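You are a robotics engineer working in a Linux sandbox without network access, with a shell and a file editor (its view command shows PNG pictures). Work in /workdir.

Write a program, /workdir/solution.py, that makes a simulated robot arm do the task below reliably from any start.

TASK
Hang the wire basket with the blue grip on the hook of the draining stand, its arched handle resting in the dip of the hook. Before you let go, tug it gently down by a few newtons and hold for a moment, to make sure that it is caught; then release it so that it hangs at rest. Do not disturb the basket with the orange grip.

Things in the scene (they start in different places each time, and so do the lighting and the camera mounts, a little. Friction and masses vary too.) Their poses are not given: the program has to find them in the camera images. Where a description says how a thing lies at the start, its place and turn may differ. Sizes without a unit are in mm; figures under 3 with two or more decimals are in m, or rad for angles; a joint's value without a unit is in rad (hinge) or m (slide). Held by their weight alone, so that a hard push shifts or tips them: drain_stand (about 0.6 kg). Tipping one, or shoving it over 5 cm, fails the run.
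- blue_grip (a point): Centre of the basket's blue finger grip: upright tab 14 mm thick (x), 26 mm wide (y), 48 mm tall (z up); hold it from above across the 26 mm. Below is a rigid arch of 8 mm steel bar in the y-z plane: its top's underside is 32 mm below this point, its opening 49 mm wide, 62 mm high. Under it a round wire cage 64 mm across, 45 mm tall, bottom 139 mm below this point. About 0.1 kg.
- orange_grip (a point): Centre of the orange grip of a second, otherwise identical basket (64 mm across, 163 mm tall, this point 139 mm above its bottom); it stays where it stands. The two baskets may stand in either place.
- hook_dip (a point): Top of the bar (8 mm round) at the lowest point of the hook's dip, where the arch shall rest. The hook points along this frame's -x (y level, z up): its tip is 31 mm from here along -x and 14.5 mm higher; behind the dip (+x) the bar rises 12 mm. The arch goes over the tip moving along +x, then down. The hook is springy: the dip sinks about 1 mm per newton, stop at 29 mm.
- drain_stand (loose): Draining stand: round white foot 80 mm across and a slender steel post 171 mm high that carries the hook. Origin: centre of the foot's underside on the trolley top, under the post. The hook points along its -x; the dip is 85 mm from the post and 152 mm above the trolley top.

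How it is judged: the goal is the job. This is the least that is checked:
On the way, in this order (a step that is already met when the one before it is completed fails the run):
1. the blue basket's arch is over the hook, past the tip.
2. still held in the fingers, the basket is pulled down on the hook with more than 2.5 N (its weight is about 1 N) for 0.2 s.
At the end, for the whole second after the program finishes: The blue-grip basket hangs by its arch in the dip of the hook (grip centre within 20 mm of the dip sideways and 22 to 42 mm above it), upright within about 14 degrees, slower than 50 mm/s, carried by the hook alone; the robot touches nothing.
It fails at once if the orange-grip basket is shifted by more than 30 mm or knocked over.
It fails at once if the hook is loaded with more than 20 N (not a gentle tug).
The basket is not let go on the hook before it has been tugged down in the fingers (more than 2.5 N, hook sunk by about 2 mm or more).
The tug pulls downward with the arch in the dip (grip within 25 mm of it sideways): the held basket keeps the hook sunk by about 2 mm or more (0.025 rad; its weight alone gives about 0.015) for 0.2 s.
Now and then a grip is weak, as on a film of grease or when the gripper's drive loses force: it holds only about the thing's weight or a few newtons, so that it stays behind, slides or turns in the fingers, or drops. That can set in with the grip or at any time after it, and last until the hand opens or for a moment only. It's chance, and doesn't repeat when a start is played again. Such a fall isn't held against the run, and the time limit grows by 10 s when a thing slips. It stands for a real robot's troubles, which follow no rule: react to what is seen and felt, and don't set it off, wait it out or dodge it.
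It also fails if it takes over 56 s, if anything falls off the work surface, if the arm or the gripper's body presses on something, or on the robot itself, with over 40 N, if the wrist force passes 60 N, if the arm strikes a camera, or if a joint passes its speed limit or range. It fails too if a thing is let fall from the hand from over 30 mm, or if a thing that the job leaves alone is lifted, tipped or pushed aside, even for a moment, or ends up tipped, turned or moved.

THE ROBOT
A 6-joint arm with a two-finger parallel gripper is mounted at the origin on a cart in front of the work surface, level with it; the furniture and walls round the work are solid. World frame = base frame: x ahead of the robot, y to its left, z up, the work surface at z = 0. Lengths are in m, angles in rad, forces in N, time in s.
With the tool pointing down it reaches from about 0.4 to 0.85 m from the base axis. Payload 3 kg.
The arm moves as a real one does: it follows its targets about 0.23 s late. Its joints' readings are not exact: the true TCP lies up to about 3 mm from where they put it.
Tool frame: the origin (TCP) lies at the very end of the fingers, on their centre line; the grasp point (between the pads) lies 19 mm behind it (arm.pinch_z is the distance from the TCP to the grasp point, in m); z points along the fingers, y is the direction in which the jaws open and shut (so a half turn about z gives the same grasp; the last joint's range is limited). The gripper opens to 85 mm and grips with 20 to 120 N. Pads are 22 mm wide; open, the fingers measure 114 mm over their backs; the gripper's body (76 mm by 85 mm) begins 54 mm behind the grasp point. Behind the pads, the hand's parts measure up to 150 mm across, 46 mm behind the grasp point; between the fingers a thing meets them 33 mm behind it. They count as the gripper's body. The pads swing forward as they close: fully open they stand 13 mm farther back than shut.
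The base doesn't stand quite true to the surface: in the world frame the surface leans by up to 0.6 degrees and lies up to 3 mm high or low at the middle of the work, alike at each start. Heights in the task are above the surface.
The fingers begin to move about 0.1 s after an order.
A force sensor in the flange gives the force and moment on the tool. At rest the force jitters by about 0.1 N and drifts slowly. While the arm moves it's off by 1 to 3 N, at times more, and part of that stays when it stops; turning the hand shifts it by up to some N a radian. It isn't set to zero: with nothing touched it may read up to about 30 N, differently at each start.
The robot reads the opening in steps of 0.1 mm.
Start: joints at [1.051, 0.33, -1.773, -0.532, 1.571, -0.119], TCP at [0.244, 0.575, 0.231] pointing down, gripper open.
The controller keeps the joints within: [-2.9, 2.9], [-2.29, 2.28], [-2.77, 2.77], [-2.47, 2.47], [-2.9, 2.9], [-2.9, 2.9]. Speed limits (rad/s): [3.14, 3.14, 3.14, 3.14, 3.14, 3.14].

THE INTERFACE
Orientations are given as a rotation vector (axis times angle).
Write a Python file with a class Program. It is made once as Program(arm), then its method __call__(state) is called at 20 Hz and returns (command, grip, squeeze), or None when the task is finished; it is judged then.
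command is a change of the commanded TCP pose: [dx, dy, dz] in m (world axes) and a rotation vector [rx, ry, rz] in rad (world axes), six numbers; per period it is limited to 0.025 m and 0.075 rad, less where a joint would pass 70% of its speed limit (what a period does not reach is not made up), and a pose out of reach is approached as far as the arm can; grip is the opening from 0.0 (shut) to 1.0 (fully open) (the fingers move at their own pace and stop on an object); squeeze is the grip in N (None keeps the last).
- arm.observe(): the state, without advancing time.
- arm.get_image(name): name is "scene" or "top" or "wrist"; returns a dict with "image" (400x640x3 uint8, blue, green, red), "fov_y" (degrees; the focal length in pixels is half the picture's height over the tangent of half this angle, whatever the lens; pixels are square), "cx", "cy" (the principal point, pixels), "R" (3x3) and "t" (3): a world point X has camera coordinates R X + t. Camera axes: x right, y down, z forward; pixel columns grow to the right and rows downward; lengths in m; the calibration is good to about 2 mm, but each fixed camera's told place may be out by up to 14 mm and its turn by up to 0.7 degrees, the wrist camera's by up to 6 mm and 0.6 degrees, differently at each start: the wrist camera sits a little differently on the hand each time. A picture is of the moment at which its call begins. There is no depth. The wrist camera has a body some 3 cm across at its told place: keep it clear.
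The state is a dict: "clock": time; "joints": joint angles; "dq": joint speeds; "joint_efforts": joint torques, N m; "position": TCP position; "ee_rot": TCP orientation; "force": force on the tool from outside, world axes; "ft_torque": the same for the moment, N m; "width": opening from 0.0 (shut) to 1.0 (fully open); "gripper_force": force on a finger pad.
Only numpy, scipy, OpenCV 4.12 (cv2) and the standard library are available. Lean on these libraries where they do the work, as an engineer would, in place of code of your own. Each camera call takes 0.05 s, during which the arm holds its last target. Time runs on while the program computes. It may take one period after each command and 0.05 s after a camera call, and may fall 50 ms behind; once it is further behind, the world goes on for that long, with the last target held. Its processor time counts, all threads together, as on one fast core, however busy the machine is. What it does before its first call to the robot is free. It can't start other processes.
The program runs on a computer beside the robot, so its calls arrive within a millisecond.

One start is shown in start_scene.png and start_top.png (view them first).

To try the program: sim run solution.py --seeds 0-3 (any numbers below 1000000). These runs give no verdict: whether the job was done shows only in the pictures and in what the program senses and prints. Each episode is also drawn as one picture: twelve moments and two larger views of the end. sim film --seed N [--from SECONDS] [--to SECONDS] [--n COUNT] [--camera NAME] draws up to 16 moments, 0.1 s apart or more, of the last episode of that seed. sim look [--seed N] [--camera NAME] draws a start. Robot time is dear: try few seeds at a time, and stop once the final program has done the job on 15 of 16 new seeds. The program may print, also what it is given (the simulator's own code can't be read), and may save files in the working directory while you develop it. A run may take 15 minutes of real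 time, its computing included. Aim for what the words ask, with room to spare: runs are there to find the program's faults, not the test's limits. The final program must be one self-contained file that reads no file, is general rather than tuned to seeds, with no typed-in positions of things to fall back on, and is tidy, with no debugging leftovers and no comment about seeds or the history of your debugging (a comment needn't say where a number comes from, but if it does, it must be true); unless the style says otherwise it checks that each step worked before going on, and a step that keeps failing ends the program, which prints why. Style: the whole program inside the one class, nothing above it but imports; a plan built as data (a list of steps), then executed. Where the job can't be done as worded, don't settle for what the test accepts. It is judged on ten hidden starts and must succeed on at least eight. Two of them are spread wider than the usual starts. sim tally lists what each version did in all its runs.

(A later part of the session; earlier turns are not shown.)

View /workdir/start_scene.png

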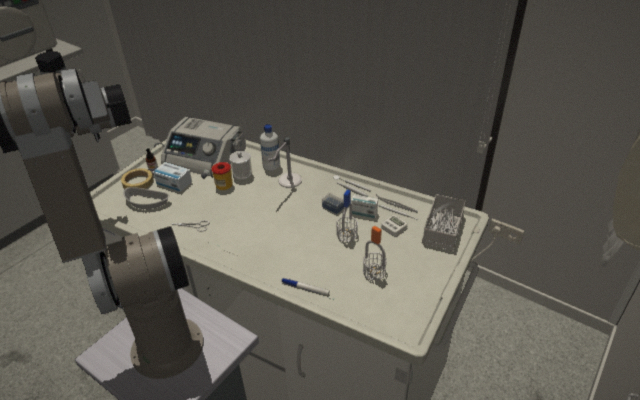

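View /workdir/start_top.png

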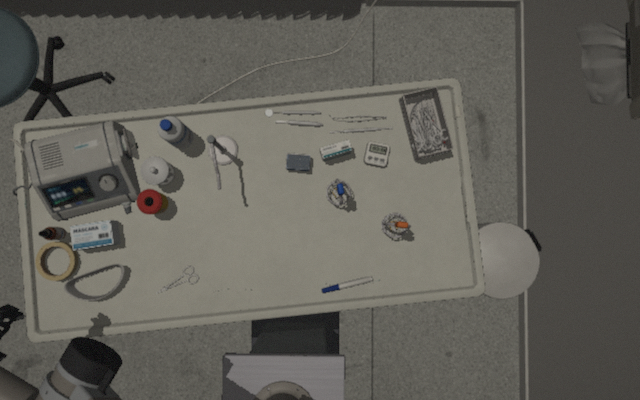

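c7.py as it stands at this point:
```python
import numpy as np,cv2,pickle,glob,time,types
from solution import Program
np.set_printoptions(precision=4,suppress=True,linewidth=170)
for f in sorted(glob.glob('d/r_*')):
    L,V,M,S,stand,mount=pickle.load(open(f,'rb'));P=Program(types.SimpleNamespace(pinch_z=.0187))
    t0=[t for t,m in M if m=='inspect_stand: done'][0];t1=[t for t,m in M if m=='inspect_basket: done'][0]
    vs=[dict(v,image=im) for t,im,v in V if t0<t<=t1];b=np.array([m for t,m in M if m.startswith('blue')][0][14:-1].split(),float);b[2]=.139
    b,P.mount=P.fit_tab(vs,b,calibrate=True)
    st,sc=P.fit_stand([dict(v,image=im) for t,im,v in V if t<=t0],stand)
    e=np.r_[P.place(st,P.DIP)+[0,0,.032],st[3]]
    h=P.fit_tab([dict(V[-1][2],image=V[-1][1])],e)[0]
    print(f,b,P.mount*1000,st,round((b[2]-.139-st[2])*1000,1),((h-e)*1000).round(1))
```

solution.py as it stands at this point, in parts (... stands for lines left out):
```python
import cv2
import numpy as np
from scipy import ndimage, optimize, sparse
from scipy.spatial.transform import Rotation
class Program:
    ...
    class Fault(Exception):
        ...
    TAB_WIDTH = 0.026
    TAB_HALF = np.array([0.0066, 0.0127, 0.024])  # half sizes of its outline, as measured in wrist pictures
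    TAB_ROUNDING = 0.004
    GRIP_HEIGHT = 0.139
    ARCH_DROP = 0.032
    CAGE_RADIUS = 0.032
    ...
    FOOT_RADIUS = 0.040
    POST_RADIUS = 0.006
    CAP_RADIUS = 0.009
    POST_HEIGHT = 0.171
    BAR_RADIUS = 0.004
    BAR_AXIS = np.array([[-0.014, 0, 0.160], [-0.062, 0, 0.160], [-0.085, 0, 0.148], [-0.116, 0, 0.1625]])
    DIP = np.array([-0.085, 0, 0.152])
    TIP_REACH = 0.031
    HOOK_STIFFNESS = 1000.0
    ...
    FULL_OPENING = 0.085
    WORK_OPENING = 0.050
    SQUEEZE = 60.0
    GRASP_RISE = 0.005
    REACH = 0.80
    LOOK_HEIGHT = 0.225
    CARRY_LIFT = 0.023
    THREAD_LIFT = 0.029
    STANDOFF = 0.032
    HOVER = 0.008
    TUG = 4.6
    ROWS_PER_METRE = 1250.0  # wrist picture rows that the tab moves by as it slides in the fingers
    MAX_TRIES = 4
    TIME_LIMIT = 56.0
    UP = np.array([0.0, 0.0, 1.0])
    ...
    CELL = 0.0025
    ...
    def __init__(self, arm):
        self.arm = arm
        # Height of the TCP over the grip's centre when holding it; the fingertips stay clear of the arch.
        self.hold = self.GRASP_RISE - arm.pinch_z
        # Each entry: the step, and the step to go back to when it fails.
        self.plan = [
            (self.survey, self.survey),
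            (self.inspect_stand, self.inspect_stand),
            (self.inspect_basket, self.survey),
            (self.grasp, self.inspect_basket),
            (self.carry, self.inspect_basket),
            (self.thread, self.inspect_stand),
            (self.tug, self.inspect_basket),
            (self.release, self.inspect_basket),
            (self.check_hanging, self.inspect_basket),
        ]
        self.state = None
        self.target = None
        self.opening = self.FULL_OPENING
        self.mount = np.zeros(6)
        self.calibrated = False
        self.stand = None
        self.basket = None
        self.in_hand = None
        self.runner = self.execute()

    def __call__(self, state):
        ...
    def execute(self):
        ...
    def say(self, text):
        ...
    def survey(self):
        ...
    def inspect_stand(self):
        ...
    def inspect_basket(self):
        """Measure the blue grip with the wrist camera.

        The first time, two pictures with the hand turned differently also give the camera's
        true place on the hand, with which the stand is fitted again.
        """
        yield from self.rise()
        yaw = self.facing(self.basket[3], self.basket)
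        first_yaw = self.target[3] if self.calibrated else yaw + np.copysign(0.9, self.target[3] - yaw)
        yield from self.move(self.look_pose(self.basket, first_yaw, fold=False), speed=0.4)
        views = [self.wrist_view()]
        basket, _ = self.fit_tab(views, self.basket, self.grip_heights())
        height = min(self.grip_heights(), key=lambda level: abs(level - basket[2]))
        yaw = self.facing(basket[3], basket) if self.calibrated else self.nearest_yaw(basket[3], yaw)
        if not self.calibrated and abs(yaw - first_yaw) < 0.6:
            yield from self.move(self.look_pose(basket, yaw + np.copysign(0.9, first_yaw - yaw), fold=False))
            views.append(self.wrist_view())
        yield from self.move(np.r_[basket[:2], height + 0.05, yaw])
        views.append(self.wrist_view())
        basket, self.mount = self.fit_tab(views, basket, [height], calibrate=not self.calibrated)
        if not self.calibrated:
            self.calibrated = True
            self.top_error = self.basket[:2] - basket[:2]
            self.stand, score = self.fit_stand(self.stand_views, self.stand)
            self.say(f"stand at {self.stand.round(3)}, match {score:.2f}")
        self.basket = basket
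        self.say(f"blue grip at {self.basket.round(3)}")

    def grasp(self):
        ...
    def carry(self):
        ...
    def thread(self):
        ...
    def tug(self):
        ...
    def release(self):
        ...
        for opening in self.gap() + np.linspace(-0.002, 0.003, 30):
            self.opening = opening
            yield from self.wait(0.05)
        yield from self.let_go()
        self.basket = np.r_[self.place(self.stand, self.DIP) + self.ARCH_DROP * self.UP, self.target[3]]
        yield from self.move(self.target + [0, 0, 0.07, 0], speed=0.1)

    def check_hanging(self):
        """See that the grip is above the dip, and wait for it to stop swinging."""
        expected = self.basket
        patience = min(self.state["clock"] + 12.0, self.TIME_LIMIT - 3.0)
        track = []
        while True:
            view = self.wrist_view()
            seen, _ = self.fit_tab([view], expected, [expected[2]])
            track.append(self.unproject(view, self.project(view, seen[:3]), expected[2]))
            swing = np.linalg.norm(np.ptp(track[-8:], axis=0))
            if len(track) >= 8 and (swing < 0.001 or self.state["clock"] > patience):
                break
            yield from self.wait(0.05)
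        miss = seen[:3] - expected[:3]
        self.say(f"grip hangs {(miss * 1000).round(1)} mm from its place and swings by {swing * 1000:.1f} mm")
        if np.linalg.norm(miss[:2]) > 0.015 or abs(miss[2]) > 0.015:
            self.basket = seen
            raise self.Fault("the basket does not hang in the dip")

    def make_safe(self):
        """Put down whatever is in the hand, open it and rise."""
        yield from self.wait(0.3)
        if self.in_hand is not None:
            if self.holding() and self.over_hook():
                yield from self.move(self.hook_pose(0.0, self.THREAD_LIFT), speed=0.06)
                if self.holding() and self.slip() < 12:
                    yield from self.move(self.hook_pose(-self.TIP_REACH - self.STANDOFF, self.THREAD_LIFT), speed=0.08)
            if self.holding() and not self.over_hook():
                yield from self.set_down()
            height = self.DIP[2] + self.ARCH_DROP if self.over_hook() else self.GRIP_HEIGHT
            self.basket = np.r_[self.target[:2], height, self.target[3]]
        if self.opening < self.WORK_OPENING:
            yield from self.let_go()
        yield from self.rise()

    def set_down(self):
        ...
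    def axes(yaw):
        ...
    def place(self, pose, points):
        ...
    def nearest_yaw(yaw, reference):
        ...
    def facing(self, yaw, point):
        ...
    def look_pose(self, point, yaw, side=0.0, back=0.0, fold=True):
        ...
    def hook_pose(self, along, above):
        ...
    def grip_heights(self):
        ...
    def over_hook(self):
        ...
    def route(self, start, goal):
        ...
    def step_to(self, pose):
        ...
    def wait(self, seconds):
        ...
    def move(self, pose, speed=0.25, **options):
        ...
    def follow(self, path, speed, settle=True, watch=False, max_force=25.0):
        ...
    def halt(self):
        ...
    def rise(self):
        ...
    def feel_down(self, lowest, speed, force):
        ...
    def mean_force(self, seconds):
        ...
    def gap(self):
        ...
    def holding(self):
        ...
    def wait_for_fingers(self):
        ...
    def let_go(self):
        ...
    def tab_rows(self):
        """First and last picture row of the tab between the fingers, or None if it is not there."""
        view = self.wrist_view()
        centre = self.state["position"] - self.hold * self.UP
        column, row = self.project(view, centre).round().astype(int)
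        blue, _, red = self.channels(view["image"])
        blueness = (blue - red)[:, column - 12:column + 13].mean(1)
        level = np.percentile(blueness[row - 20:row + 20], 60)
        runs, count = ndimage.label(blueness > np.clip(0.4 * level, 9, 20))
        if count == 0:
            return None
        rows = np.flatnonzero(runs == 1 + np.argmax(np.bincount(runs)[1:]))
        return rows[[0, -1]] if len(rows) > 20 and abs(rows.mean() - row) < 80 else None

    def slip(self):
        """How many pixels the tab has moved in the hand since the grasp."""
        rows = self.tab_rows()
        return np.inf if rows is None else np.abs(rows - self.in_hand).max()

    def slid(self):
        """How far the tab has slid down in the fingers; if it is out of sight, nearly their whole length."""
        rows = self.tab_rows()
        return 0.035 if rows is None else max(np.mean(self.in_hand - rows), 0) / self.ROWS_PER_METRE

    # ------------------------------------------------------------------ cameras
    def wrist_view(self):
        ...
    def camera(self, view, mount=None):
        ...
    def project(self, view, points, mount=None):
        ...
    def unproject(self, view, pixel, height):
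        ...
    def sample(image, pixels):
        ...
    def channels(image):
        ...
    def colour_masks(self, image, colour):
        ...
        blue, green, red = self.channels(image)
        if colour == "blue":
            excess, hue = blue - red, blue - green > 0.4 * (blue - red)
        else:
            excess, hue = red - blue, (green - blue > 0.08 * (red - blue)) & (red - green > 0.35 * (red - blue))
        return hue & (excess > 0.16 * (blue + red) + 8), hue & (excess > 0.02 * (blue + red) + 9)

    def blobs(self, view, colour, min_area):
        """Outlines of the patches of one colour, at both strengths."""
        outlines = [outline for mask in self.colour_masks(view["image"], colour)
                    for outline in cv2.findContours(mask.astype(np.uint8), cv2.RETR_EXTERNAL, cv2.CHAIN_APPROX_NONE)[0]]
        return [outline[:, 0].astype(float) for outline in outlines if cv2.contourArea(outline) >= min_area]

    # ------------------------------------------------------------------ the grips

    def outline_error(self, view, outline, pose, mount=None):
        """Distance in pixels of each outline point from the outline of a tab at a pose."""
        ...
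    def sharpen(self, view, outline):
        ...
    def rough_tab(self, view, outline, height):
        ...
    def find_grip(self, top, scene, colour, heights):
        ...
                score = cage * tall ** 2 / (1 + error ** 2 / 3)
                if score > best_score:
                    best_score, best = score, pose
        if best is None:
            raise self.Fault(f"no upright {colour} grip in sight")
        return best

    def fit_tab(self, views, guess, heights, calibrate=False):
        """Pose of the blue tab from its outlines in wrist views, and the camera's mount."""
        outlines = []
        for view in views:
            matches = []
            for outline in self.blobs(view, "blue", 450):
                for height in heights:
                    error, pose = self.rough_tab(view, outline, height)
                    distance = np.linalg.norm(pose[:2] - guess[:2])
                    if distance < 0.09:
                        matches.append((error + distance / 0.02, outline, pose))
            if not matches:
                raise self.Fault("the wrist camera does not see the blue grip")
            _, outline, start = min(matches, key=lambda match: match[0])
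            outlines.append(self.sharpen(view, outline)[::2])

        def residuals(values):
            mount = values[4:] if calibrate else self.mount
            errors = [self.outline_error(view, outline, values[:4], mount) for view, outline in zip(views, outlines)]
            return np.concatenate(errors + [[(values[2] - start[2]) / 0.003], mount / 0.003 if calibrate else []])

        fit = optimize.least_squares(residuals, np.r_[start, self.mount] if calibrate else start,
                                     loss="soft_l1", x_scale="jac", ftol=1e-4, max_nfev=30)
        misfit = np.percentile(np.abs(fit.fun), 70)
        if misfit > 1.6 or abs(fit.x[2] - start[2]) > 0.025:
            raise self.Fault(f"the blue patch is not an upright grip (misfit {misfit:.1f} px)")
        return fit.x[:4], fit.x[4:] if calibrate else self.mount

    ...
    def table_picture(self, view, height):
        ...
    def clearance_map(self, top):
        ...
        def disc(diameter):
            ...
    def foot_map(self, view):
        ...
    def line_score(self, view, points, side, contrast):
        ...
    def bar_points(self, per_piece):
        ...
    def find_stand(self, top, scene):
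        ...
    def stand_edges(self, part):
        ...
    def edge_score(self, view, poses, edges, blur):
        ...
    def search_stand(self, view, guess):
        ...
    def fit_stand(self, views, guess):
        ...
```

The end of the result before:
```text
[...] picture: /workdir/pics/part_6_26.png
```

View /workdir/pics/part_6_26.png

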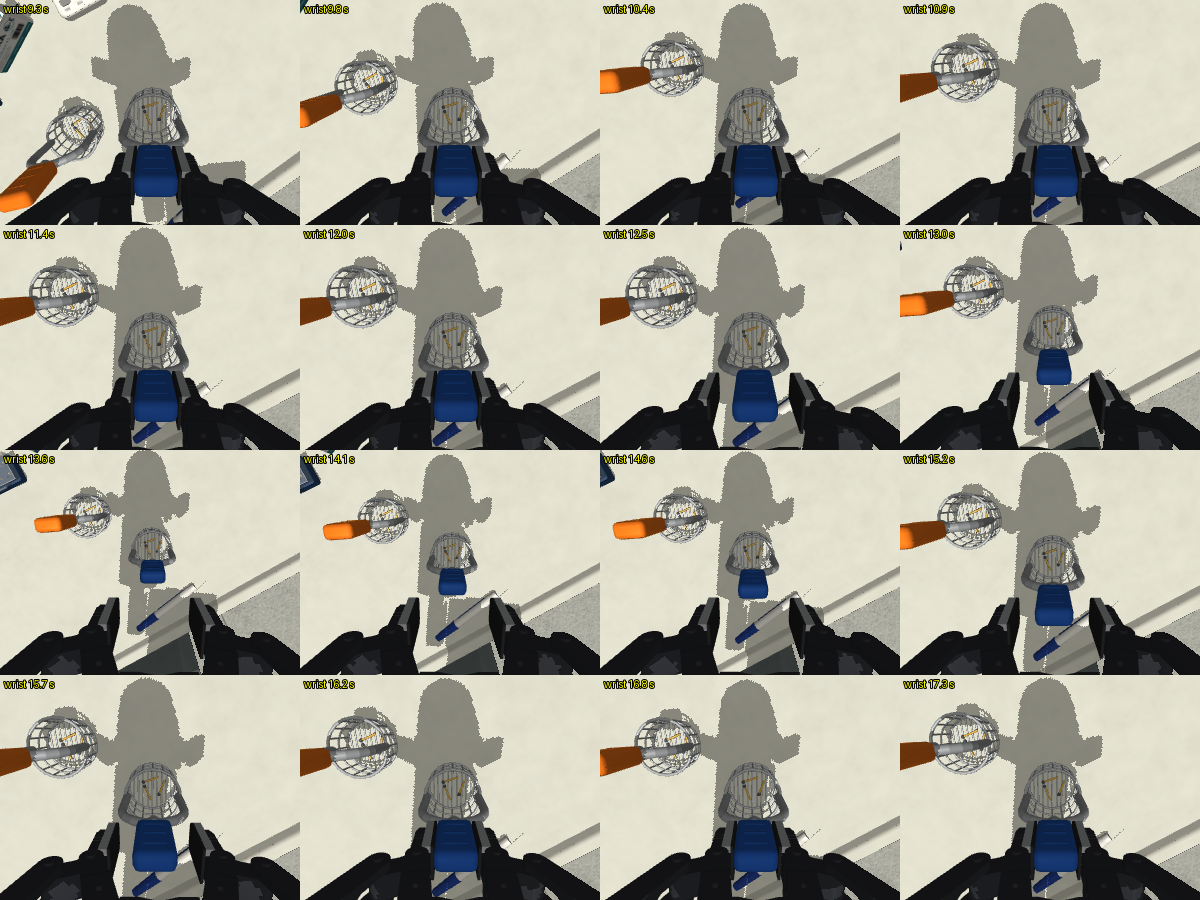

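```bash
cd /workdir; cat > ed.py <<'E'
s=open('solution.py').read()
def rep(a,b):
    global s
    assert s.count(a)==1,a
    s=s.replace(a,b)
def between(a,b,t):
    global s
    i=s.index(a);j=s.index(b,i);s=s[:i]+t+s[j:]
rep('''        blueness = (blue - red)[:, column - 12:column + 13].mean(1)
''','''        # A row counts only if it is blue nearly right across, which blue things on the table seldom are.
        blueness = np.percentile((blue - red)[:, column - 20:column + 21], 12, axis=1)
''')
rep('''        """How many pixels the tab has moved in the hand since the grasp."""
        rows = self.tab_rows()
        return np.inf if rows is None else np.abs(rows - self.in_hand).max()
''','''        """How many pixels the tab has moved in the hand since the grasp; both its ends must show it."""
        rows = self.tab_rows()
        return np.inf if rows is None else np.min(np.abs(rows - self.in_hand) * [2.2, 1.0])
''')
rep('''    def blobs(self, view, colour, min_area):
        """Outlines of the patches of one colour, at both strengths."""
        outlines = [outline for mask in self.colour_masks(view["image"], colour)
                    for outline in cv2.findContours(mask.astype(np.uint8), cv2.RETR_EXTERNAL, cv2.CHAIN_APPROX_NONE)[0]]
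''','''    def blobs(self, view, colour, min_area, min_width=0):
        """Outlines of the patches of one colour, at both strengths, also with their narrow parts cut off."""
        masks = [mask.astype(np.uint8) for mask in self.colour_masks(view["image"], colour)]
        if min_width:
            disc = cv2.getStructuringElement(cv2.MORPH_ELLIPSE, (min_width, min_width))
            masks += [cv2.morphologyEx(mask, cv2.MORPH_OPEN, disc) for mask in masks]
        outlines = [outline for mask in masks
                    for outline in cv2.findContours(mask, cv2.RETR_EXTERNAL, cv2.CHAIN_APPROX_NONE)[0]]
''')
between('    def fit_tab(','        def residuals','''    def tab_outline(self, view, guess, heights):
        """The outline near a guess that looks most like the blue tab in a wrist view, and its rough pose."""
        matches = []
        for outline in self.blobs(view, "blue", 450, min_width=19):
            for height in heights:
                error, pose = self.rough_tab(view, outline, height)
                distance = np.linalg.norm(pose[:2] - guess[:2])
                if distance < 0.09:
                    matches.append((error + distance / 0.02, outline, pose))
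        if not matches:
            raise self.Fault("the wrist camera does not see the blue grip")
        _, outline, pose = min(matches, key=lambda match: match[0])
        return self.sharpen(view, outline)[::2], pose

    def fit_tab(self, views, guess, heights, calibrate=False):
        """Pose of the blue tab from its outlines in wrist views, and the camera's mount."""
        outlines, poses = zip(*(self.tab_outline(view, guess, heights) for view in views))
        start = poses[-1]

''')
between('        fit = optimize.least_squares(residuals','        misfit =','''        values = np.r_[start, self.mount] if calibrate else start
        for loss in ("soft_l1", "cauchy"):
            fit = optimize.least_squares(residuals, values, loss=loss, x_scale="jac", ftol=1e-4, max_nfev=30)
            values = fit.x
''')
between('    def check_hanging(','    def make_safe(','''    def check_hanging(self):
        """See that the grip is at rest above the dip."""
        expected = self.basket
        # A swing dies away slowly, so it is waited out only when no time is left to take hold again.
        while (swing := (yield from self.measure_swing())) > 0.0015 and self.state["clock"] < self.TIME_LIMIT - 3:
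            if self.state["clock"] < self.TIME_LIMIT - 16:
                raise self.Fault(f"the grip swings by {swing * 1000:.1f} mm")
        self.basket, _ = self.fit_tab([self.wrist_view()], expected, [expected[2]])
        miss = self.basket[:3] - expected[:3]
        self.say(f"grip hangs {(miss * 1000).round(1)} mm from its place and swings by {swing * 1000:.1f} mm")
        if np.linalg.norm(miss[:2]) > 0.015 or abs(miss[2]) > 0.015:
            raise self.Fault("the basket does not hang in the dip")

    # ------------------------------------------------------------------ recovery

''')
rep('''    def slid(self):''','''    def measure_swing(self):
        """Watch the hanging grip for longer than one swing and return how far it travels."""
        track = []
        for _ in range(8):
            yield from self.wait(0.05)
            view = self.wrist_view()
            outline, _ = self.tab_outline(view, self.basket, [self.basket[2]])
            track.append(self.unproject(view, (outline.min(0) + outline.max(0)) / 2, self.basket[2]))
        return np.linalg.norm(np.ptp(track, axis=0))

    def slid(self):''')
rep('(self.check_hanging, self.inspect_basket)','(self.check_hanging, self.grasp)')
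open('solution.py','w').write(s)
E
python3 ed.py; cat > c14.py <<'E'
import numpy as np,cv2,pickle,glob,types,time
from solution import Program
np.set_printoptions(precision=1,suppress=True,linewidth=170)
rng=np.random.default_rng(0);E=[];fail=0
for f in (sorted(glob.glob('d/r_*'))+sorted(glob.glob('old/r_*')))[:30:2]:
    try:L,V,M,S,stand,mount=pickle.load(open(f,'rb'));t0=[t for t,m in M if m=='inspect_stand: done'][0];t1=[t for t,m in M if m=='inspect_basket: done'][0]
    except Exception:continue
    P=Program(types.SimpleNamespace(pinch_z=.0187))
    vs=[dict(v,image=im) for t,im,v in V if t0<t<=t1];b0=np.array([m for t,m in M if m.startswith('blue')][0][14:-1].split(),float)
    t=time.time();b,m=P.fit_tab(vs,b0,[.139],calibrate=True);t=time.time()-t;r=[]
    for k in range(5):
        w=[]
        for v in vs:
            im=v['image'].copy();c=P.project(v,b[:3],m);a=rng.uniform(0,6.28);c=c+35*np.array([np.cos(a),np.sin(a)]);a=rng.uniform(0,6.28);d=22*np.array([np.cos(a),np.sin(a)])
            k_=np.zeros((400,640),'u1');cv2.line(k_,tuple((c-d).astype(int)),tuple((c+d).astype(int)),1,15)
            if v is vs[-1] or k%2: im[(k_>0)&~P.colour_masks(im,'blue')[0]]=(85,35,22)
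            w.append(dict(v,image=im))
        try:r.append(np.abs(P.fit_tab(w,b0,[.139],calibrate=True)[0]-b)*[1e3,1e3,1e3,57]%180)
        except P.Fault as e:fail+=1
    print(f,(b-b0)*[1e3,1e3,1e3,57],round(t,2),np.max(r,0),fail)
E
python3 c14.py
```

```text
d/r_552_1799221915.pkl [-0.2 -0.   0.1  0.1] 0.38 [0.3 1.6 0.3 1.4] 0
d/r_608_1799221962.pkl [-0.3  0.2  0.2 -0. ] 0.23 [0.8 0.6 0.4 1.2] 0
old/r_509_1799219764.pkl [ 0.4 -0.1 -0.1 -0. ] 0.24 [0.2 0.2 0.8 0.7] 1
old/r_541_1799220464.pkl [ 0.4 -0.  -0.4 -0.7] 0.26 [0.3 0.4 1.2 0.8] 2
old/r_557_1799220363.pkl [-0.3  0.1 -1.1 -0. ] 0.28 [0.2 0.3 0.9 0.9] 2
old/r_560_1799221163.pkl [-0.3  0.1  0.3 -0.1] 0.38 [0.1 0.6 0.5 0.6] 2
old/r_581_1799216897.pkl [ 0.1 -0.2  3.7  0.8] 0.27 [0.2 0.4 0.3 0.4] 2
old/r_582_1799221472.pkl [ 0.4  0.3  0.2 -0.1] 0.37 [0.3 0.4 0.9 1.1] 2
old/r_615_1799217010.pkl [ 0.  -0.2  2.7  0.3] 0.27 [0.3 0.3 0.5 0.2] 2
old/r_623_1799218259.pkl [  -0.3   -0.    -3.4 -179.1] 0.29 [  2.1   2.2  19.9 171.8] 2
old/r_660_1799220406.pkl [ 0.4  0.4 -0.1  0. ] 0.28 [  0.3   0.6   0.5 178.8] 2
old/r_682_1799218267.pkl [-0.3  0.1  0.4  0.1] 0.29 [0.1 0.1 0.4 0.3] 2
old/r_697_1799219956.pkl [-0.3 -0.2  0.1  0. ] 0.25 [0.2 0.4 0.6 1.4] 2
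old/r_715_1799218178.pkl [-0.7 -0.   2.2 -0. ] 0.24 [0.2 1.9 0.6 2.6] 2
```

```bash
cd /workdir; cat > ed.py <<'E'
s=open('solution.py').read()
def rep(a,b):
    global s
    assert s.count(a)==1,a
    s=s.replace(a,b)
rep('abs(fit.x[2] - start[2]) > 0.025','abs(fit.x[2] - start[2]) > 0.013')
rep(' or abs(miss[2]) > 0.015:',':')
rep('''        yield from self.move(np.r_[basket[:2], height + 0.05, yaw])
''','''        # Every other inspection stands farther back, to see the tab against a different background.
        back = 0.03 * (self.inspections % 2)
        self.inspections += 1
        yield from self.move(np.r_[basket[:2] - back * self.axes(yaw)[0, :2], height + 0.05, yaw])
''')
rep('''        self.stand = None
        self.basket = None
        self.in_hand = None
''','''        self.inspections = 0
        self.home = None
        self.stand = None
        self.stand_guesses = []
        self.stand_views = []
        self.basket = None
        self.orange = None
        self.clearance = None
        self.top_error = None
        self.table_level = None
        self.in_hand = None
''')
rep('''        self.mount = np.zeros(6)
''','''        self.mount = np.zeros(6)  # shift and turn of the wrist camera from its told place
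''')
rep('''        self.top_error = None
''','''        self.top_error = None  # by how much the top camera misplaces things
''')
rep('''        self.table_level = None
        self.in_hand = None
''','''        self.table_level = None  # height of the TCP when the held basket stands on the table
        self.in_hand = None  # picture rows of the tab just after the grasp
''')
rep('''            (self.survey, self.survey),''','''            (self.survey, self.survey),''')
open('solution.py','w').write(s)
E
python3 ed.py; awk 'length>120{print FILENAME": "FNR": "length}' solution.py; sed -n '120,560p' solution.py
```

```bash
cd /workdir; sleep 1; sed -n '560,900p' solution.py
```

```text
solution.py: 676: 126
solution.py: 720: 126
                index = steps.index(fallback)

    def say(self, text):
        print(f"{self.state['clock']:5.1f} s  {text}")

    # ------------------------------------------------------------------ steps

    def survey(self):
        """Find the stand and both baskets roughly, in the fixed cameras, with the arm out of the way."""
        if self.stand is not None:
            yield from self.move(self.look_pose(self.stand, self.stand[3]), speed=0.35, settle=False)
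        yield from self.move(self.home, speed=0.35)
        top, scene = self.arm.get_image("top"), self.arm.get_image("scene")
        self.basket = self.find_grip(top, scene, "blue", self.grip_heights())
        if self.stand is None:
            self.orange = self.find_grip(top, scene, "orange", [self.GRIP_HEIGHT])
            self.stand_guesses = self.find_stand(top, scene)
            self.clearance = self.clearance_map(top)

    def inspect_stand(self):
        """Measure the stand from two sides with the wrist camera."""
        if not self.stand_guesses:
            raise self.Fault("no stand in sight")
        stand = self.stand_guesses.pop(0)
        yield from self.rise()
        side = np.copysign(0.045, np.dot(self.target[:3] - stand[:3], self.axes(self.facing(stand[3], stand))[1]))
        views = []
        for _ in range(4):
            guess = stand
            yield from self.move(self.look_pose(self.place(guess, self.DIP), guess[3], side, back=0.015), speed=0.4)
            view = self.wrist_view()
            stand, score = self.fit_stand([view], self.search_stand(view, guess))
            if score < 0.33:
                raise self.Fault(f"the stand is not where it seemed (match {score:.2f})")
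            # A picture aimed with the wrong idea of the hook's direction is taken again.
            if abs(stand[3] - guess[3]) < 0.35:
                views.append(view)
                side = -side
            if len(views) == 2:
                break
        else:
            raise self.Fault("the pictures disagree on the hook's direction")
        self.stand_views = views
        self.stand, _ = self.fit_stand(views, stand)
        self.stand_guesses = [self.stand] * self.MAX_TRIES

    def inspect_basket(self):
        """Measure the blue grip with the wrist camera.

        The first time, two pictures with the hand turned differently also give the camera's
        true place on the hand, with which the stand is fitted again.
        """
        yield from self.rise()
        yaw = self.facing(self.basket[3], self.basket)
        first_yaw = self.target[3] if self.calibrated else yaw + np.copysign(0.9, self.target[3] - yaw)
        yield from self.move(self.look_pose(self.basket, first_yaw, fold=False), speed=0.4)
        views = [self.wrist_view()]
        basket, _ = self.fit_tab(views, self.basket, self.grip_heights())
        height = min(self.grip_heights(), key=lambda level: abs(level - basket[2]))
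        yaw = self.facing(basket[3], basket) if self.calibrated else self.nearest_yaw(basket[3], yaw)
        if not self.calibrated and abs(yaw - first_yaw) < 0.6:
            yield from self.move(self.look_pose(basket, yaw + np.copysign(0.9, first_yaw - yaw), fold=False))
            views.append(self.wrist_view())
        # Every other inspection stands farther back, to see the tab against a different background.
        back = 0.03 * (self.inspections % 2)
        self.inspections += 1
        yield from self.move(np.r_[basket[:2] - back * self.axes(yaw)[0, :2], height + 0.05, yaw])
        views.append(self.wrist_view())
        basket, self.mount = self.fit_tab(views, basket, [height], calibrate=not self.calibrated)
        if not self.calibrated:
            self.calibrated = True
            self.top_error = self.basket[:2] - basket[:2]
            self.stand, score = self.fit_stand(self.stand_views, self.stand)
            self.say(f"stand at {self.stand.round(3)}, match {score:.2f}")
        self.basket = basket
        self.say(f"blue grip at {self.basket.round(3)}")

    def grasp(self):
        """Close the fingers on the tab, across its width."""
        pose = np.r_[self.basket[:3] + self.hold * self.UP, self.nearest_yaw(self.basket[3], self.target[3])]
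        self.opening = self.WORK_OPENING
        yield from self.move(pose + [0, 0, 0.055, 0], settle=False)
        yield from self.move(pose, speed=0.1, max_force=8.0)
        self.opening = 0.0
        yield from self.wait_for_fingers()
        if abs(self.gap() - self.TAB_WIDTH) > 0.004:
            raise self.Fault(f"the fingers closed to {self.gap() * 1000:.0f} mm")
        self.in_hand = self.tab_rows()
        self.table_level = self.stand[2] + self.GRIP_HEIGHT + self.hold if self.over_hook() else self.target[2]
        if self.in_hand is None:
            raise self.Fault("the tab is not between the fingers")

    def carry(self):
        """Bring the basket in front of the hook.

        It travels low, where it stays upright if it slips, and rises only beside clutter.
        """
        if self.over_hook():
            return
        goal = self.hook_pose(-self.TIP_REACH - self.STANDOFF, self.THREAD_LIFT)
        points, room = self.route(self.target[:2], goal[:2])
        heights = np.where(room > self.CAGE_RADIUS + 0.018, self.target[2] + self.CARRY_LIFT, goal[2])
        heights = ndimage.uniform_filter1d(ndimage.maximum_filter1d(heights, 7), 5)
        path = np.c_[points, heights, np.linspace(self.target[3], goal[3], len(points))]
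        yield from self.move(path[0], speed=0.07, watch=True)
        yield from self.follow(path, speed=0.13, watch=True, max_force=10.0)

    def thread(self):
        """Raise the arch to the hook's tip, pass it over and stop just above the dip."""
        try:
            if not self.over_hook():
                before_tip = self.hook_pose(-self.TIP_REACH - self.STANDOFF, self.THREAD_LIFT)
                yield from self.move(before_tip, speed=0.12, watch=True, settle=False)
                yield from self.move(self.hook_pose(-0.004, self.THREAD_LIFT), speed=0.08, watch=True,
                                     settle=False, max_force=5.0)
            yield from self.move(self.hook_pose(0.0, self.HOVER), speed=0.03, watch=True, max_force=5.0)
        except self.Fault as fault:
            yield from self.wait(0.2)
            if not (self.over_hook() and self.holding()):
                raise
            self.say(f"thread: {fault}, but the arch is over the hook")
            yield from self.move(self.hook_pose(0.0, self.HOVER + self.slid()), speed=0.03, max_force=8.0)

    def tug(self):
        """Press the arch into the dip until the hook pushes back with the tug force, and hold.

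        The hand only ever goes down: friction in the joints turns a small reversal into a jerk.
        """
        lowest = self.hook_pose(0.0, -0.03)[2]
        free = yield from self.feel_down(lowest, speed=0.005, force=1.2)
        while self.target[2] > lowest and self.holding():
            yield from self.wait(0.25)
            load = (yield from self.mean_force(0.2)) - free
            if load > self.TUG - 0.4:
                load = (yield from self.mean_force(0.5)) - free
            if load > self.TUG - 0.4:
                self.say(f"tugged with {load:.1f} N")
                return
            sink = np.clip(0.8 * (self.TUG - load) / self.HOOK_STIFFNESS, 0.0005, 0.002)
            yield self.step_to(self.target - [0, 0, sink, 0])
        raise self.Fault("the hook did not take the tug")

    def release(self):
        """Loosen the fingers gradually, so that the basket settles between them, then open and withdraw."""
        for opening in self.gap() + np.linspace(-0.002, 0.003, 30):
            self.opening = opening
            yield from self.wait(0.05)
        yield from self.let_go()
        self.basket = np.r_[self.place(self.stand, self.DIP) + self.ARCH_DROP * self.UP, self.target[3]]
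        yield from self.move(self.target + [0, 0, 0.07, 0], speed=0.1)

    def check_hanging(self):
        """See that the grip is at rest above the dip."""
        expected = self.basket
        # A swing dies away slowly, so it is waited out only when no time is left to take hold again.
        while (swing := (yield from self.measure_swing())) > 0.0015 and self.state["clock"] < self.TIME_LIMIT - 3:
            if self.state["clock"] < self.TIME_LIMIT - 16:
                raise self.Fault(f"the grip swings by {swing * 1000:.1f} mm")
        self.basket, _ = self.fit_tab([self.wrist_view()], expected, [expected[2]])
        miss = self.basket[:3] - expected[:3]
        self.say(f"grip hangs {(miss * 1000).round(1)} mm from its place and swings by {swing * 1000:.1f} mm")
        if np.linalg.norm(miss[:2]) > 0.015:
            raise self.Fault("the basket does not hang in the dip")

    # ------------------------------------------------------------------ recovery

    def make_safe(self):
        """Put down whatever is in the hand, open it and rise."""
        yield from self.wait(0.3)
        if self.in_hand is not None:
            if self.holding() and self.over_hook():
                yield from self.move(self.hook_pose(0.0, self.THREAD_LIFT), speed=0.06)
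                if self.holding() and self.slip() < 12:
                    yield from self.move(self.hook_pose(-self.TIP_REACH - self.STANDOFF, self.THREAD_LIFT), speed=0.08)
            if self.holding() and not self.over_hook():
                yield from self.set_down()
            height = self.DIP[2] + self.ARCH_DROP if self.over_hook() else self.GRIP_HEIGHT
            self.basket = np.r_[self.target[:2], height, self.target[3]]
        if self.opening < self.WORK_OPENING:
            yield from self.let_go()
        yield from self.rise()

    def set_down(self):
        """Lower the held basket to the table, allowing for how far it has slid in the fingers."""
        level = self.table_level + self.slid()
        if self.target[2] > level + 0.006:
            yield from self.move(np.r_[self.target[:2], level + 0.006, self.target[3]], speed=0.06)
        yield from self.feel_down(level - 0.002, speed=0.008, force=2.0)

    # ------------------------------------------------------------------ geometry

    @staticmethod
    def axes(yaw):
        """Rows: the x, y and z axes of a frame turned by yaw."""
        c, s = np.cos(yaw), np.sin(yaw)
        return np.array([[c, s, 0], [-s, c, 0], [0, 0, 1]])

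    def place(self, pose, points):
        """World coordinates of points given in the frame of a pose."""
        return pose[:3] + points @ self.axes(pose[3])

    @staticmethod
    def nearest_yaw(yaw, reference):
        """Of the hand yaws half a turn apart that give the same grasp, the one nearest to a reference."""
        return reference + (yaw - reference + np.pi / 2) % np.pi - np.pi / 2

    def facing(self, yaw, point):
        """The hand yaw at a point that keeps the camera away from the base."""
        return self.nearest_yaw(yaw, np.arctan2(point[1], point[0]))

    def look_pose(self, point, yaw, side=0.0, back=0.0, fold=True):
        """Hand pose for a wrist picture of a point."""
        yaw = self.facing(yaw, point) if fold else yaw
        spot = self.place(np.r_[point[:3], yaw], np.array([-back, side, 0]))
        return np.r_[spot[:2], max(self.LOOK_HEIGHT, point[2] + 0.07), yaw]

    def hook_pose(self, along, above):
        """Hand pose that puts the underside of the arch at an offset from the dip."""
        point = self.place(self.stand, self.DIP + [along, 0, above + self.ARCH_DROP + self.hold])
        return np.r_[point, self.facing(self.stand[3], point)]

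    def grip_heights(self):
        """Heights that the blue grip can have: standing and, once it has been handled, hanging."""
        return [self.GRIP_HEIGHT] + ([self.DIP[2] + self.ARCH_DROP] if self.calibrated else [])

    def over_hook(self):
        """Whether the hand is where a held arch is past the hook's tip."""
        along, side, above = self.axes(self.stand[3]) @ (self.state["position"] - self.hook_pose(0.0, 0.0)[:3])
        return -self.TIP_REACH < along < 0.07 and abs(side) < 0.025 and above > -0.03

    def route(self, start, goal):
        """Cheapest way over the table, as points (x, y), and the distance from clutter at each."""
        spots = self.grid[::4, ::4, :2]
        shift = -self.top_error / self.CELL
        to_clutter = ndimage.shift(self.clearance, shift, order=1, mode="nearest")[::4, ::4]
        local = (spots - self.stand[:2]) @ self.axes(self.stand[3])[:2, :2].T
        to_hook = np.hypot(local[..., 0] - np.clip(local[..., 0], self.BAR_AXIS[-1, 0], 0), local[..., 1])
        intrusions = [0.110 - np.linalg.norm(spots - self.orange[:2] + self.top_error, axis=-1),
                      0.105 - np.linalg.norm(local, axis=-1),
                      0.055 - to_hook,
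                      0.405 - np.linalg.norm(spots, axis=-1),
                      np.minimum(0.075 - to_clutter, 0.03)]
        cost = (1 + sum((np.maximum(depth, 0) / 0.007) ** 2 for depth in intrusions)).ravel()
        cells = np.arange(cost.size).reshape(spots.shape[:2])
        links = [(cells[1:-1, 1:-1].ravel(), np.roll(cells, step, (0, 1))[1:-1, 1:-1].ravel(), np.hypot(*step))
                 for step in ((0, 1), (1, 0), (1, 1), (1, -1))]
        graph = sum(sparse.csr_array(((cost[a] + cost[b]) * length, (a, b)), shape=(cost.size,) * 2)
                    for a, b, length in links)
        first, last = (np.linalg.norm(spots - end, axis=-1).argmin() for end in (start, goal))
        _, following = sparse.csgraph.dijkstra(graph, directed=False, indices=last, return_predecessors=True)
        way = [first, last if first == last else following[first]]
        while way[-1] != last:
            way.append(following[way[-1]])
        points = np.vstack([start, spots.reshape(-1, 2)[way[1:-1]], goal])
        points[1:-1] = ndimage.gaussian_filter1d(points, 1.5, axis=0, mode="nearest")[1:-1]
        return points, to_clutter.ravel()[way]

    # ------------------------------------------------------------------ motion and hand

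    def step_to(self, pose):
        """Command that moves the target toward a pose, within the limits of one period."""
        change = pose - self.target
        change /= max(1.0, np.linalg.norm(change[:3]) / 0.024, abs(change[3]) / 0.07)
        self.target = self.target + change
        return np.r_[change[:3], 0.0, 0.0, change[3]]

    def wait(self, seconds):
        for _ in range(round(seconds * 20)):
            yield np.zeros(6)

    def move(self, pose, speed=0.25, **options):
        yield from self.follow(np.array([self.target, pose]), speed, **options)

    def follow(self, path, speed, settle=True, watch=False, max_force=25.0):
        """Run smoothly along a row of poses at a mean speed, stopping at a bump or, if watched, a slip."""
        steps = np.diff(path, axis=0)
        times = np.maximum(np.linalg.norm(steps[:, :3], axis=1) / speed, abs(steps[:, 3]) / (0.5 if watch else 0.95))
        times = np.r_[0, np.cumsum(times + 1e-6)]
        duration = max(times[-1], 0.2)
        start, force = self.state["clock"], self.state["force"].copy()
        while True:
            u = min((self.state["clock"] + 0.05 - start) / duration, 1.0)
            pose = np.array([np.interp(u * u * (3 - 2 * u) * times[-1], times, column) for column in path.T])
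            yield self.step_to(pose)
            if np.linalg.norm(self.state["force"] - force) > max_force:
                yield from self.halt()
                raise self.Fault("bumped into something")
            if watch and (not self.holding() or self.slip() > 8):
                yield from self.halt()
                raise self.Fault("the basket slipped")
            if u == 1.0 and np.allclose(self.target, path[-1]):
                at_rest = np.abs(self.state["dq"]).max() < 0.025 and self.state["clock"] > start + duration + 0.25
                if not settle or at_rest or self.state["clock"] > start + duration + 1.5:
                    return

    def halt(self):
        """Take back the part of the move that the arm has not made yet."""
        here = np.r_[self.state["position"], self.target[3]]
        while not np.allclose(self.target, here):
            yield self.step_to(here)

    def rise(self):
        if self.target[2] < self.LOOK_HEIGHT:
            yield from self.move(np.r_[self.target[:2], self.LOOK_HEIGHT, self.target[3]], speed=0.15, settle=False)

    def feel_down(self, lowest, speed, force):
        """Creep down until the hand is pushed up by a force or gets to a height; return the unloaded reading."""
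        readings = []
        while len(readings) < 4 or (self.target[2] > lowest and np.mean(readings[-3:]) - np.median(readings) < force):
            yield self.step_to(self.target - [0, 0, speed / 20, 0])
            readings.append(self.state["force"][2])
        return np.median(readings[:max(len(readings) - 6, 4)])

    def mean_force(self, seconds):
        """Hold still and return the mean upward force on the hand."""
        readings = []
        for command in self.wait(seconds):
            yield command
            readings.append(self.state["force"][2])
        return np.mean(readings)

    def gap(self):
        return self.state["width"] * self.FULL_OPENING

    def holding(self):
        return self.gap() > 0.018

    def wait_for_fingers(self):
        yield from self.wait(0.25)
        for _ in range(20):
            before = self.gap()
            yield from self.wait(0.1)
            if abs(self.gap() - before) < 0.0003:
                return

    def let_go(self):
        self.in_hand = None
        self.opening = self.WORK_OPENING
        yield from self.wait_for_fingers()

    def tab_rows(self):
        """First and last picture row of the tab between the fingers, or None if it is not there."""
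        view = self.wrist_view()
        centre = self.state["position"] - self.hold * self.UP
        column, row = self.project(view, centre).round().astype(int)
        blue, _, red = self.channels(view["image"])
        # A row counts only if it is blue nearly right across, which blue things on the table seldom are.
        blueness = np.percentile((blue - red)[:, column - 20:column + 21], 12, axis=1)
        level = np.percentile(blueness[row - 20:row + 20], 60)
        runs, count = ndimage.label(blueness > np.clip(0.4 * level, 9, 20))
        if count == 0:
            return None
        rows = np.flatnonzero(runs == 1 + np.argmax(np.bincount(runs)[1:]))
        return rows[[0, -1]] if len(rows) > 20 and abs(rows.mean() - row) < 80 else None

    def slip(self):
        """How many pixels the tab has moved in the hand since the grasp; both its ends must show it."""
        rows = self.tab_rows()
        return np.inf if rows is None else np.min(np.abs(rows - self.in_hand) * [2.2, 1.0])

    def measure_swing(self):
        """Watch the hanging grip for longer than one swing and return how far it travels."""
        track = []
        for _ in range(8):
            yield from self.wait(0.05)
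            view = self.wrist_view()
            outline, _ = self.tab_outline(view, self.basket, [self.basket[2]])
            track.append(self.unproject(view, (outline.min(0) + outline.max(0)) / 2, self.basket[2]))
        return np.linalg.norm(np.ptp(track, axis=0))

    def slid(self):
        """How far the tab has slid down in the fingers; if it is out of sight, nearly their whole length."""
        rows = self.tab_rows()
        return 0.035 if rows is None else max(np.mean(self.in_hand - rows), 0) / self.ROWS_PER_METRE

    # ------------------------------------------------------------------ cameras

    def wrist_view(self):
        view = self.arm.get_image("wrist")
        view["hand"] = Rotation.from_rotvec(self.state["ee_rot"]).as_matrix()
        return view

    def camera(self, view, mount=None):
        """Rotation, centre and focal length; a wrist view gets the mount's shift and turn."""
        turn, centre = view["R"], -view["R"].T @ view["t"]
        if "hand" in view:
            mount = self.mount if mount is None else mount
            turn, centre = cv2.Rodrigues(mount[3:])[0] @ turn, centre + view["hand"] @ mount[:3]
        return turn, centre, view["image"].shape[0] / 2 / np.tan(np.radians(view["fov_y"]) / 2)

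    def project(self, view, points, mount=None):
        turn, centre, focal = self.camera(view, mount)
        local = (points - centre) @ turn.T
        return local[..., :2] / local[..., 2:] * focal + [view["cx"], view["cy"]]

    def unproject(self, view, pixel, height):
        turn, centre, focal = self.camera(view)
        ray = np.r_[(pixel - [view["cx"], view["cy"]]) / focal, 1] @ turn
        return centre + ray * (height - centre[2]) / ray[2]

    @staticmethod
    def sample(image, pixels):
        return ndimage.map_coordinates(image, [pixels[..., 1], pixels[..., 0]], order=1)

    @staticmethod
    def channels(image):
        """Blue, green and red with the light's tint and strength taken out."""
        coarse = image[::8, ::8].reshape(-1, 3)
        brightness = coarse.sum(1)
        white = np.median(coarse[brightness >= np.median(brightness)], axis=0)
        return cv2.split(image.astype(np.float32) * (100 / white).astype(np.float32))

    def colour_masks(self, image, colour):
        """Pixels that are strongly blue or orange, and those that are at least faintly so, as under glare."""
        blue, green, red = self.channels(image)
        if colour == "blue":
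            excess, hue = blue - red, blue - green > 0.4 * (blue - red)
        else:
            excess, hue = red - blue, (green - blue > 0.08 * (red - blue)) & (red - green > 0.35 * (red - blue))
        return hue & (excess > 0.16 * (blue + red) + 8), hue & (excess > 0.02 * (blue + red) + 9)

    def blobs(self, view, colour, min_area, min_width=0):
        """Outlines of the patches of one colour, at both strengths, also with their narrow parts cut off."""
        masks = [mask.astype(np.uint8) for mask in self.colour_masks(view["image"], colour)]
        if min_width:
            disc = cv2.getStructuringElement(cv2.MORPH_ELLIPSE, (min_width, min_width))
            masks += [cv2.morphologyEx(mask, cv2.MORPH_OPEN, disc) for mask in masks]
        outlines = [outline for mask in masks
                    for outline in cv2.findContours(mask, cv2.RETR_EXTERNAL, cv2.CHAIN_APPROX_NONE)[0]]
        return [outline[:, 0].astype(float) for outline in outlines if cv2.contourArea(outline) >= min_area]

    # ------------------------------------------------------------------ the grips

    def outline_error(self, view, outline, pose, mount=None):
        """Distance in pixels of each outline point from the outline of a tab at a pose."""
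        signs = np.mgrid[-1:2:2, -1:2:2, -1:2:2].reshape(3, -1).T
        corners = self.place(pose, signs * (self.TAB_HALF - self.TAB_ROUNDING))
        turn, centre, focal = self.camera(view, mount)
        radii = self.TAB_ROUNDING * focal / ((corners - centre) @ turn[2])
        normals = np.exp(1j * np.linspace(0, 2 * np.pi, 90, endpoint=False))
        normals = np.array([normals.real, normals.imag])
```

```text
        normals = np.array([normals.real, normals.imag])
        extent = (self.project(view, corners, mount) @ normals + radii[:, None]).max(0)
        return (outline @ normals - extent).max(1)

    def sharpen(self, view, outline):
        """Move the points of a blue outline to where the blueness has fallen by half."""
        blue, _, red = self.channels(view["image"])
        along = np.roll(outline, -3, axis=0) - np.roll(outline, 3, axis=0)
        outward = along @ [[0, 1], [-1, 0]] / (np.linalg.norm(along, axis=1, keepdims=True) + 1e-6)
        offsets = np.linspace(-2.5, 3.5, 13)
        profiles = self.sample(blue - red, outline[:, None] + offsets[:, None] * outward[:, None])
        inside, outside = profiles[:, :3].mean(1, keepdims=True), profiles[:, -3:].mean(1, keepdims=True)
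        covered = np.clip((profiles - outside) / np.maximum(inside - outside, 5), 0, 1)
        return outline + (offsets[0] + np.trapezoid(covered, offsets))[:, None] * outward

    def rough_tab(self, view, outline, height):
        """Misfit in pixels and pose of the tab at a height that best explains an outline."""
        point = self.unproject(view, (outline.min(0) + outline.max(0)) / 2, height)
        poses = [np.r_[point, yaw] for yaw in np.radians(np.arange(-90, 90, 10))]
        errors = [np.sqrt(np.mean(self.outline_error(view, outline[::1 + len(outline) // 50], pose) ** 2))
                  for pose in poses]
        return min(errors), poses[np.argmin(errors)]

    def find_grip(self, top, scene, colour, heights):
        """Rough pose of an upright tab: a patch of its colour and shape, over a wire cage, and tall."""
        grey = np.log(cv2.cvtColor(top["image"], cv2.COLOR_BGR2GRAY).astype(np.float32) + 10)
        wires = (cv2.morphologyEx(grey, cv2.MORPH_BLACKHAT, np.ones((5, 5))) > 0.08).astype(np.float32)
        coloured = self.colour_masks(scene["image"], colour)[1].astype(np.float32)
        square = np.mgrid[-1:1:21j, -1:1:21j, 0:1].reshape(3, -1).T
        disc = square[np.linalg.norm(square, axis=1) <= 1]
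        spine = np.linspace(-1, 1, 11)[:, None] * self.TAB_HALF[2] * self.UP
        best_score, best = 0.17, None
        for outline in self.blobs(top, colour, 12):
            for height in heights:
                error, pose = self.rough_tab(top, outline, height)
                point = pose[:3]
                cage = self.sample(wires, self.project(top, point - 0.115 * self.UP + self.CAGE_RADIUS * disc)).mean()
                # The cameras disagree by a few centimetres, so the scene view is searched round the point.
                tall = self.sample(coloured, self.project(scene, point + 0.04 * disc[:, None] + spine)).mean(1).max()
                score = cage * tall ** 2 / (1 + error ** 2 / 3)
                if score > best_score:
                    best_score, best = score, pose
        if best is None:
            raise self.Fault(f"no upright {colour} grip in sight")
        return best

    def tab_outline(self, view, guess, heights):
        """The outline near a guess that looks most like the blue tab in a wrist view, and its rough pose."""
        matches = []
        for outline in self.blobs(view, "blue", 450, min_width=19):
            for height in heights:
                error, pose = self.rough_tab(view, outline, height)
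                distance = np.linalg.norm(pose[:2] - guess[:2])
                if distance < 0.09:
                    matches.append((error + distance / 0.02, outline, pose))
        if not matches:
            raise self.Fault("the wrist camera does not see the blue grip")
        _, outline, pose = min(matches, key=lambda match: match[0])
        return self.sharpen(view, outline)[::2], pose

    def fit_tab(self, views, guess, heights, calibrate=False):
        """Pose of the blue tab from its outlines in wrist views, and the camera's mount."""
        outlines, poses = zip(*(self.tab_outline(view, guess, heights) for view in views))
        start = poses[-1]

        def residuals(values):
            mount = values[4:] if calibrate else self.mount
            errors = [self.outline_error(view, outline, values[:4], mount) for view, outline in zip(views, outlines)]
            return np.concatenate(errors + [[(values[2] - start[2]) / 0.003], mount / 0.003 if calibrate else []])

        values = np.r_[start, self.mount] if calibrate else start
        for loss in ("soft_l1", "cauchy"):
            fit = optimize.least_squares(residuals, values, loss=loss, x_scale="jac", ftol=1e-4, max_nfev=30)
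            values = fit.x
        misfit = np.percentile(np.abs(fit.fun), 70)
        if misfit > 1.6 or abs(fit.x[2] - start[2]) > 0.013:
            raise self.Fault(f"the blue patch is not an upright grip (misfit {misfit:.1f} px)")
        return fit.x[:4], fit.x[4:] if calibrate else self.mount

    # ------------------------------------------------------------------ the stand

    def table_picture(self, view, height):
        """A picture resampled, as log brightness, onto the grid over the table."""
        pixels = self.project(view, self.grid + height * self.UP).astype(np.float32)
        smooth = cv2.GaussianBlur(view["image"].astype(np.float32), (0, 0), 0.6)
        return np.log(cv2.remap(smooth, pixels, None, cv2.INTER_LINEAR, borderMode=cv2.BORDER_REPLICATE) + 10)

    def clearance_map(self, top):
        """For each grid cell, the distance to the nearest bulky thing other than a basket."""
        def disc(diameter):
            return cv2.getStructuringElement(cv2.MORPH_ELLIPSE, (int(diameter / self.CELL) | 1,) * 2)

        picture = self.table_picture(top, 0.02)
        table = cv2.medianBlur((picture * 40).astype(np.uint8), 101) / 40
        marked = (np.abs(picture - table).max(-1) > 0.08).astype(np.uint8)
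        for grip in (self.basket, self.orange):
            marked[np.linalg.norm(self.grid[..., :2] - grip[:2], axis=-1) < 0.05] = 0
        # Closing fills in pale things; opening and the size limit drop thin and small shadows.
        solid = cv2.morphologyEx(marked, cv2.MORPH_CLOSE, disc(0.02))
        solid = cv2.morphologyEx(solid, cv2.MORPH_OPEN, disc(0.024))
        _, labels, stats, _ = cv2.connectedComponentsWithStats(solid)
        bulky = solid & (stats[labels, cv2.CC_STAT_AREA] * self.CELL ** 2 > 0.035 ** 2)
        return ndimage.distance_transform_edt(bulky == 0) * self.CELL

    def foot_map(self, view):
        """For each grid cell, how well a bright disc the size of the foot fits there."""
        picture = self.table_picture(view, 0.005)
        gx, gy = cv2.Sobel(picture, -1, 0, 1) / 8, cv2.Sobel(picture, -1, 1, 0) / 8
        direction = ((gx + 1j * gy) ** 2).sum(-1)
        direction /= np.abs(direction) + 0.016 ** 2
        i, j = np.mgrid[-20:21, -20:21] * self.CELL
        radius, angle = np.hypot(i, j), np.arctan2(j, i)
        ring = np.exp(-((radius - self.FOOT_RADIUS) / self.CELL) ** 2)
        rim = (cv2.filter2D(direction.real, -1, ring * np.cos(2 * angle))
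               + cv2.filter2D(direction.imag, -1, ring * np.sin(2 * angle))) / ring.sum()
        grey = cv2.morphologyEx(picture.mean(-1), cv2.MORPH_CLOSE, np.ones((9, 9)))
        inner, outer = radius < 0.8 * self.FOOT_RADIUS, (radius > 1.1 * self.FOOT_RADIUS) & (radius < 1.25 * self.FOOT_RADIUS)
        contrast = cv2.filter2D(grey, -1, inner / inner.sum() - outer / outer.sum())
        brightness = cv2.filter2D(grey, -1, inner / inner.sum()) - np.percentile(grey, 75)
        return np.maximum(rim, 0) * np.clip(1 + contrast / 0.3, 0, 1) * np.clip(1.3 + brightness, 0.5, 1)

    def line_score(self, view, points, side, contrast):
        """How clearly rows of points lie on a line darker than what is to either side."""
        if "grey" not in view:
            grey = cv2.cvtColor(view["image"], cv2.COLOR_BGR2GRAY).astype(np.float32)
            view["grey"] = np.log(cv2.GaussianBlur(grey, (0, 0), 0.7) + 10)
        left, middle, right = (self.sample(view["grey"], self.project(view, points + k * side)) for k in (-1, 0, 1))
        return np.clip((np.minimum(left, right) - middle) / contrast, 0, 1).mean(-1)

    def bar_points(self, per_piece):
        """Points along the hook's axis, and its direction at each."""
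        s = (np.arange(per_piece)[:, None, None] + 0.5) / per_piece
        pieces = np.diff(self.BAR_AXIS, axis=0)
        return (self.BAR_AXIS[:-1] + s * pieces).reshape(-1, 3), np.tile(pieces, (per_piece, 1))

    def find_stand(self, top, scene):
        """Rough poses of the stand, best first: a white foot under an upright post that has an arm."""
        top_foot, scene_foot = self.foot_map(top), self.foot_map(scene)
        top_foot[np.linalg.norm(self.grid, axis=-1) > self.REACH - self.DIP[0]] = 0
        peaks = np.argwhere((top_foot == ndimage.maximum_filter(top_foot, 15)) & (top_foot > 0.05))
        peaks = sorted(map(tuple, peaks), key=lambda peak: -top_foot[peak])[:80]
        post = np.linspace(0.02, 0.16, 12)[:, None] * self.UP
        yaws = np.radians(np.arange(-90, 90, 3))
        frames = np.array([self.axes(yaw) for yaw in yaws])
        bars = self.bar_points(4)[0] @ frames
        guesses = []
        for peak in peaks:
            foot = self.grid[peak]
            if min(np.linalg.norm(foot[:2] - grip[:2]) for grip in (self.basket, self.orange)) < 0.06:
                continue
            # The cameras disagree by a few centimetres, so the scene view is searched round the peak.
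            near = tuple(slice(max(index - 16, 0), index + 17) for index in peak)
            spots = self.grid[near].reshape(-1, 3)
            upright = self.line_score(scene, spots[:, None] + post, 0.013 * scene["R"][0], 0.3) ** 2
            upright *= scene_foot[near].ravel()
            spot = spots[upright.argmax()]
            arm = (self.line_score(top, foot + bars, 0.009 * frames[:, None, 1], 0.12)
                   + self.line_score(scene, spot + bars, 0.011 * scene["R"][1], 0.2))
            # Shadows look much like the hook; in doubt, take the direction that is nearer to the robot.
            arm *= 0.6 + 0.4 * np.cos(yaws - np.arctan2(foot[1], foot[0]))
            guesses.append((top_foot[peak] * upright.max() * (0.5 + arm.max()), np.r_[(foot + spot) / 2, yaws[arm.argmax()]]))
        guesses.sort(key=lambda guess: -guess[0])
        distinct = []
        for _, pose in guesses:
            if all(np.linalg.norm(pose[:2] - other[:2]) > 0.03 for other in distinct):
                distinct.append(pose)
        return distinct

    def stand_edges(self, part):
        """Edge model of the upright part or the hook: axis points, directions and radii."""
        if part == "hook":
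            points, directions = self.bar_points(12)
            radii = np.full(len(points), self.BAR_RADIUS)
        else:
            points = np.linspace(0.03, 0.135, 10)[:, None] * self.UP
            directions, radii = np.tile(self.UP, (10, 1)), np.full(10, self.POST_RADIUS)
        points, directions, radii = np.tile(points, (2, 1)), np.tile(directions, (2, 1)), np.r_[radii, -radii]
        if part == "upright":
            angles = np.linspace(0, 2 * np.pi, 24, endpoint=False)
            circle = np.c_[np.cos(angles), np.sin(angles), 0 * angles]
            points = np.r_[points, circle * self.CAP_RADIUS + self.POST_HEIGHT * self.UP,
                           circle * self.FOOT_RADIUS + 0.003 * self.UP]
            directions = np.r_[directions, np.tile(np.cross(self.UP, circle), (2, 1))]
            radii = np.r_[radii, np.zeros(48)]
        return points, directions, radii

    def edge_score(self, view, poses, edges, blur):
        """For each pose, how well the model's edges lie on edges of the same direction in the picture."""
        if blur not in view:
            picture = np.log(cv2.GaussianBlur(view["image"].astype(np.float32), (0, 0), blur) + 10)
            gx, gy = cv2.Sobel(picture, -1, 1, 0) / 8, cv2.Sobel(picture, -1, 0, 1) / 8
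            cosine, sine = (gx * gx - gy * gy).mean(-1), (2 * gx * gy).mean(-1)
            strength = np.hypot(cosine, sine) + 1e-9
            weight = 1 / np.sqrt(strength) / (np.sqrt(strength) + 0.04 / blur)
            view[blur] = cosine * weight, sine * weight
        points, directions, radii = edges
        frames = np.array([self.axes(yaw) for yaw in poses[:, 3]])
        points, directions = poses[:, None, :3] + points @ frames, directions @ frames
        across = np.cross(directions, points - self.camera(view)[1])
        points = points + radii[:, None] * across / np.linalg.norm(across, axis=-1, keepdims=True)
        pixels = self.project(view, points)
        along = self.project(view, points + 1e-3 * directions) - pixels
        angle = 2 * np.arctan2(along[..., 1], along[..., 0])
        cosine, sine = (self.sample(image, pixels) for image in view[blur])
        return -(cosine * np.cos(angle) + sine * np.sin(angle)).mean(-1)

    def search_stand(self, view, guess):
        """Best stand pose on a grid round a guess: first the post's place, then the hook's direction."""
        shifts = np.mgrid[-0.04:0.0401:0.002, -0.04:0.0401:0.002].reshape(2, -1).T
        poses = guess + np.c_[shifts, 0 * shifts]
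        pose = poses[self.edge_score(view, poses, self.stand_edges("upright"), 1.6).argmax()]
        poses = pose + np.radians(np.arange(-180, 180, 0.7))[:, None] * [0, 0, 0, 1]
        return poses[self.edge_score(view, poses, self.stand_edges("hook"), 1.6).argmax()]

    def fit_stand(self, views, guess):
        """Refined stand pose and its match with the views, from 0 to 1."""
        edges = [np.concatenate(pair) for pair in zip(self.stand_edges("upright"), self.stand_edges("hook"))]
        pose = guess
        for blur in (1.6, 0.8):
            fit = optimize.minimize(
                lambda values: -np.mean([self.edge_score(view, values[None], edges, blur) for view in views]),
                pose, method="Nelder-Mead",
                options={"initial_simplex": np.r_[[pose], pose + np.diag([0.002, 0.002, 0.004, 0.02])],
                         "xatol": 3e-4, "fatol": 1e-3})
            pose = fit.x
        return pose, -fit.fun
```

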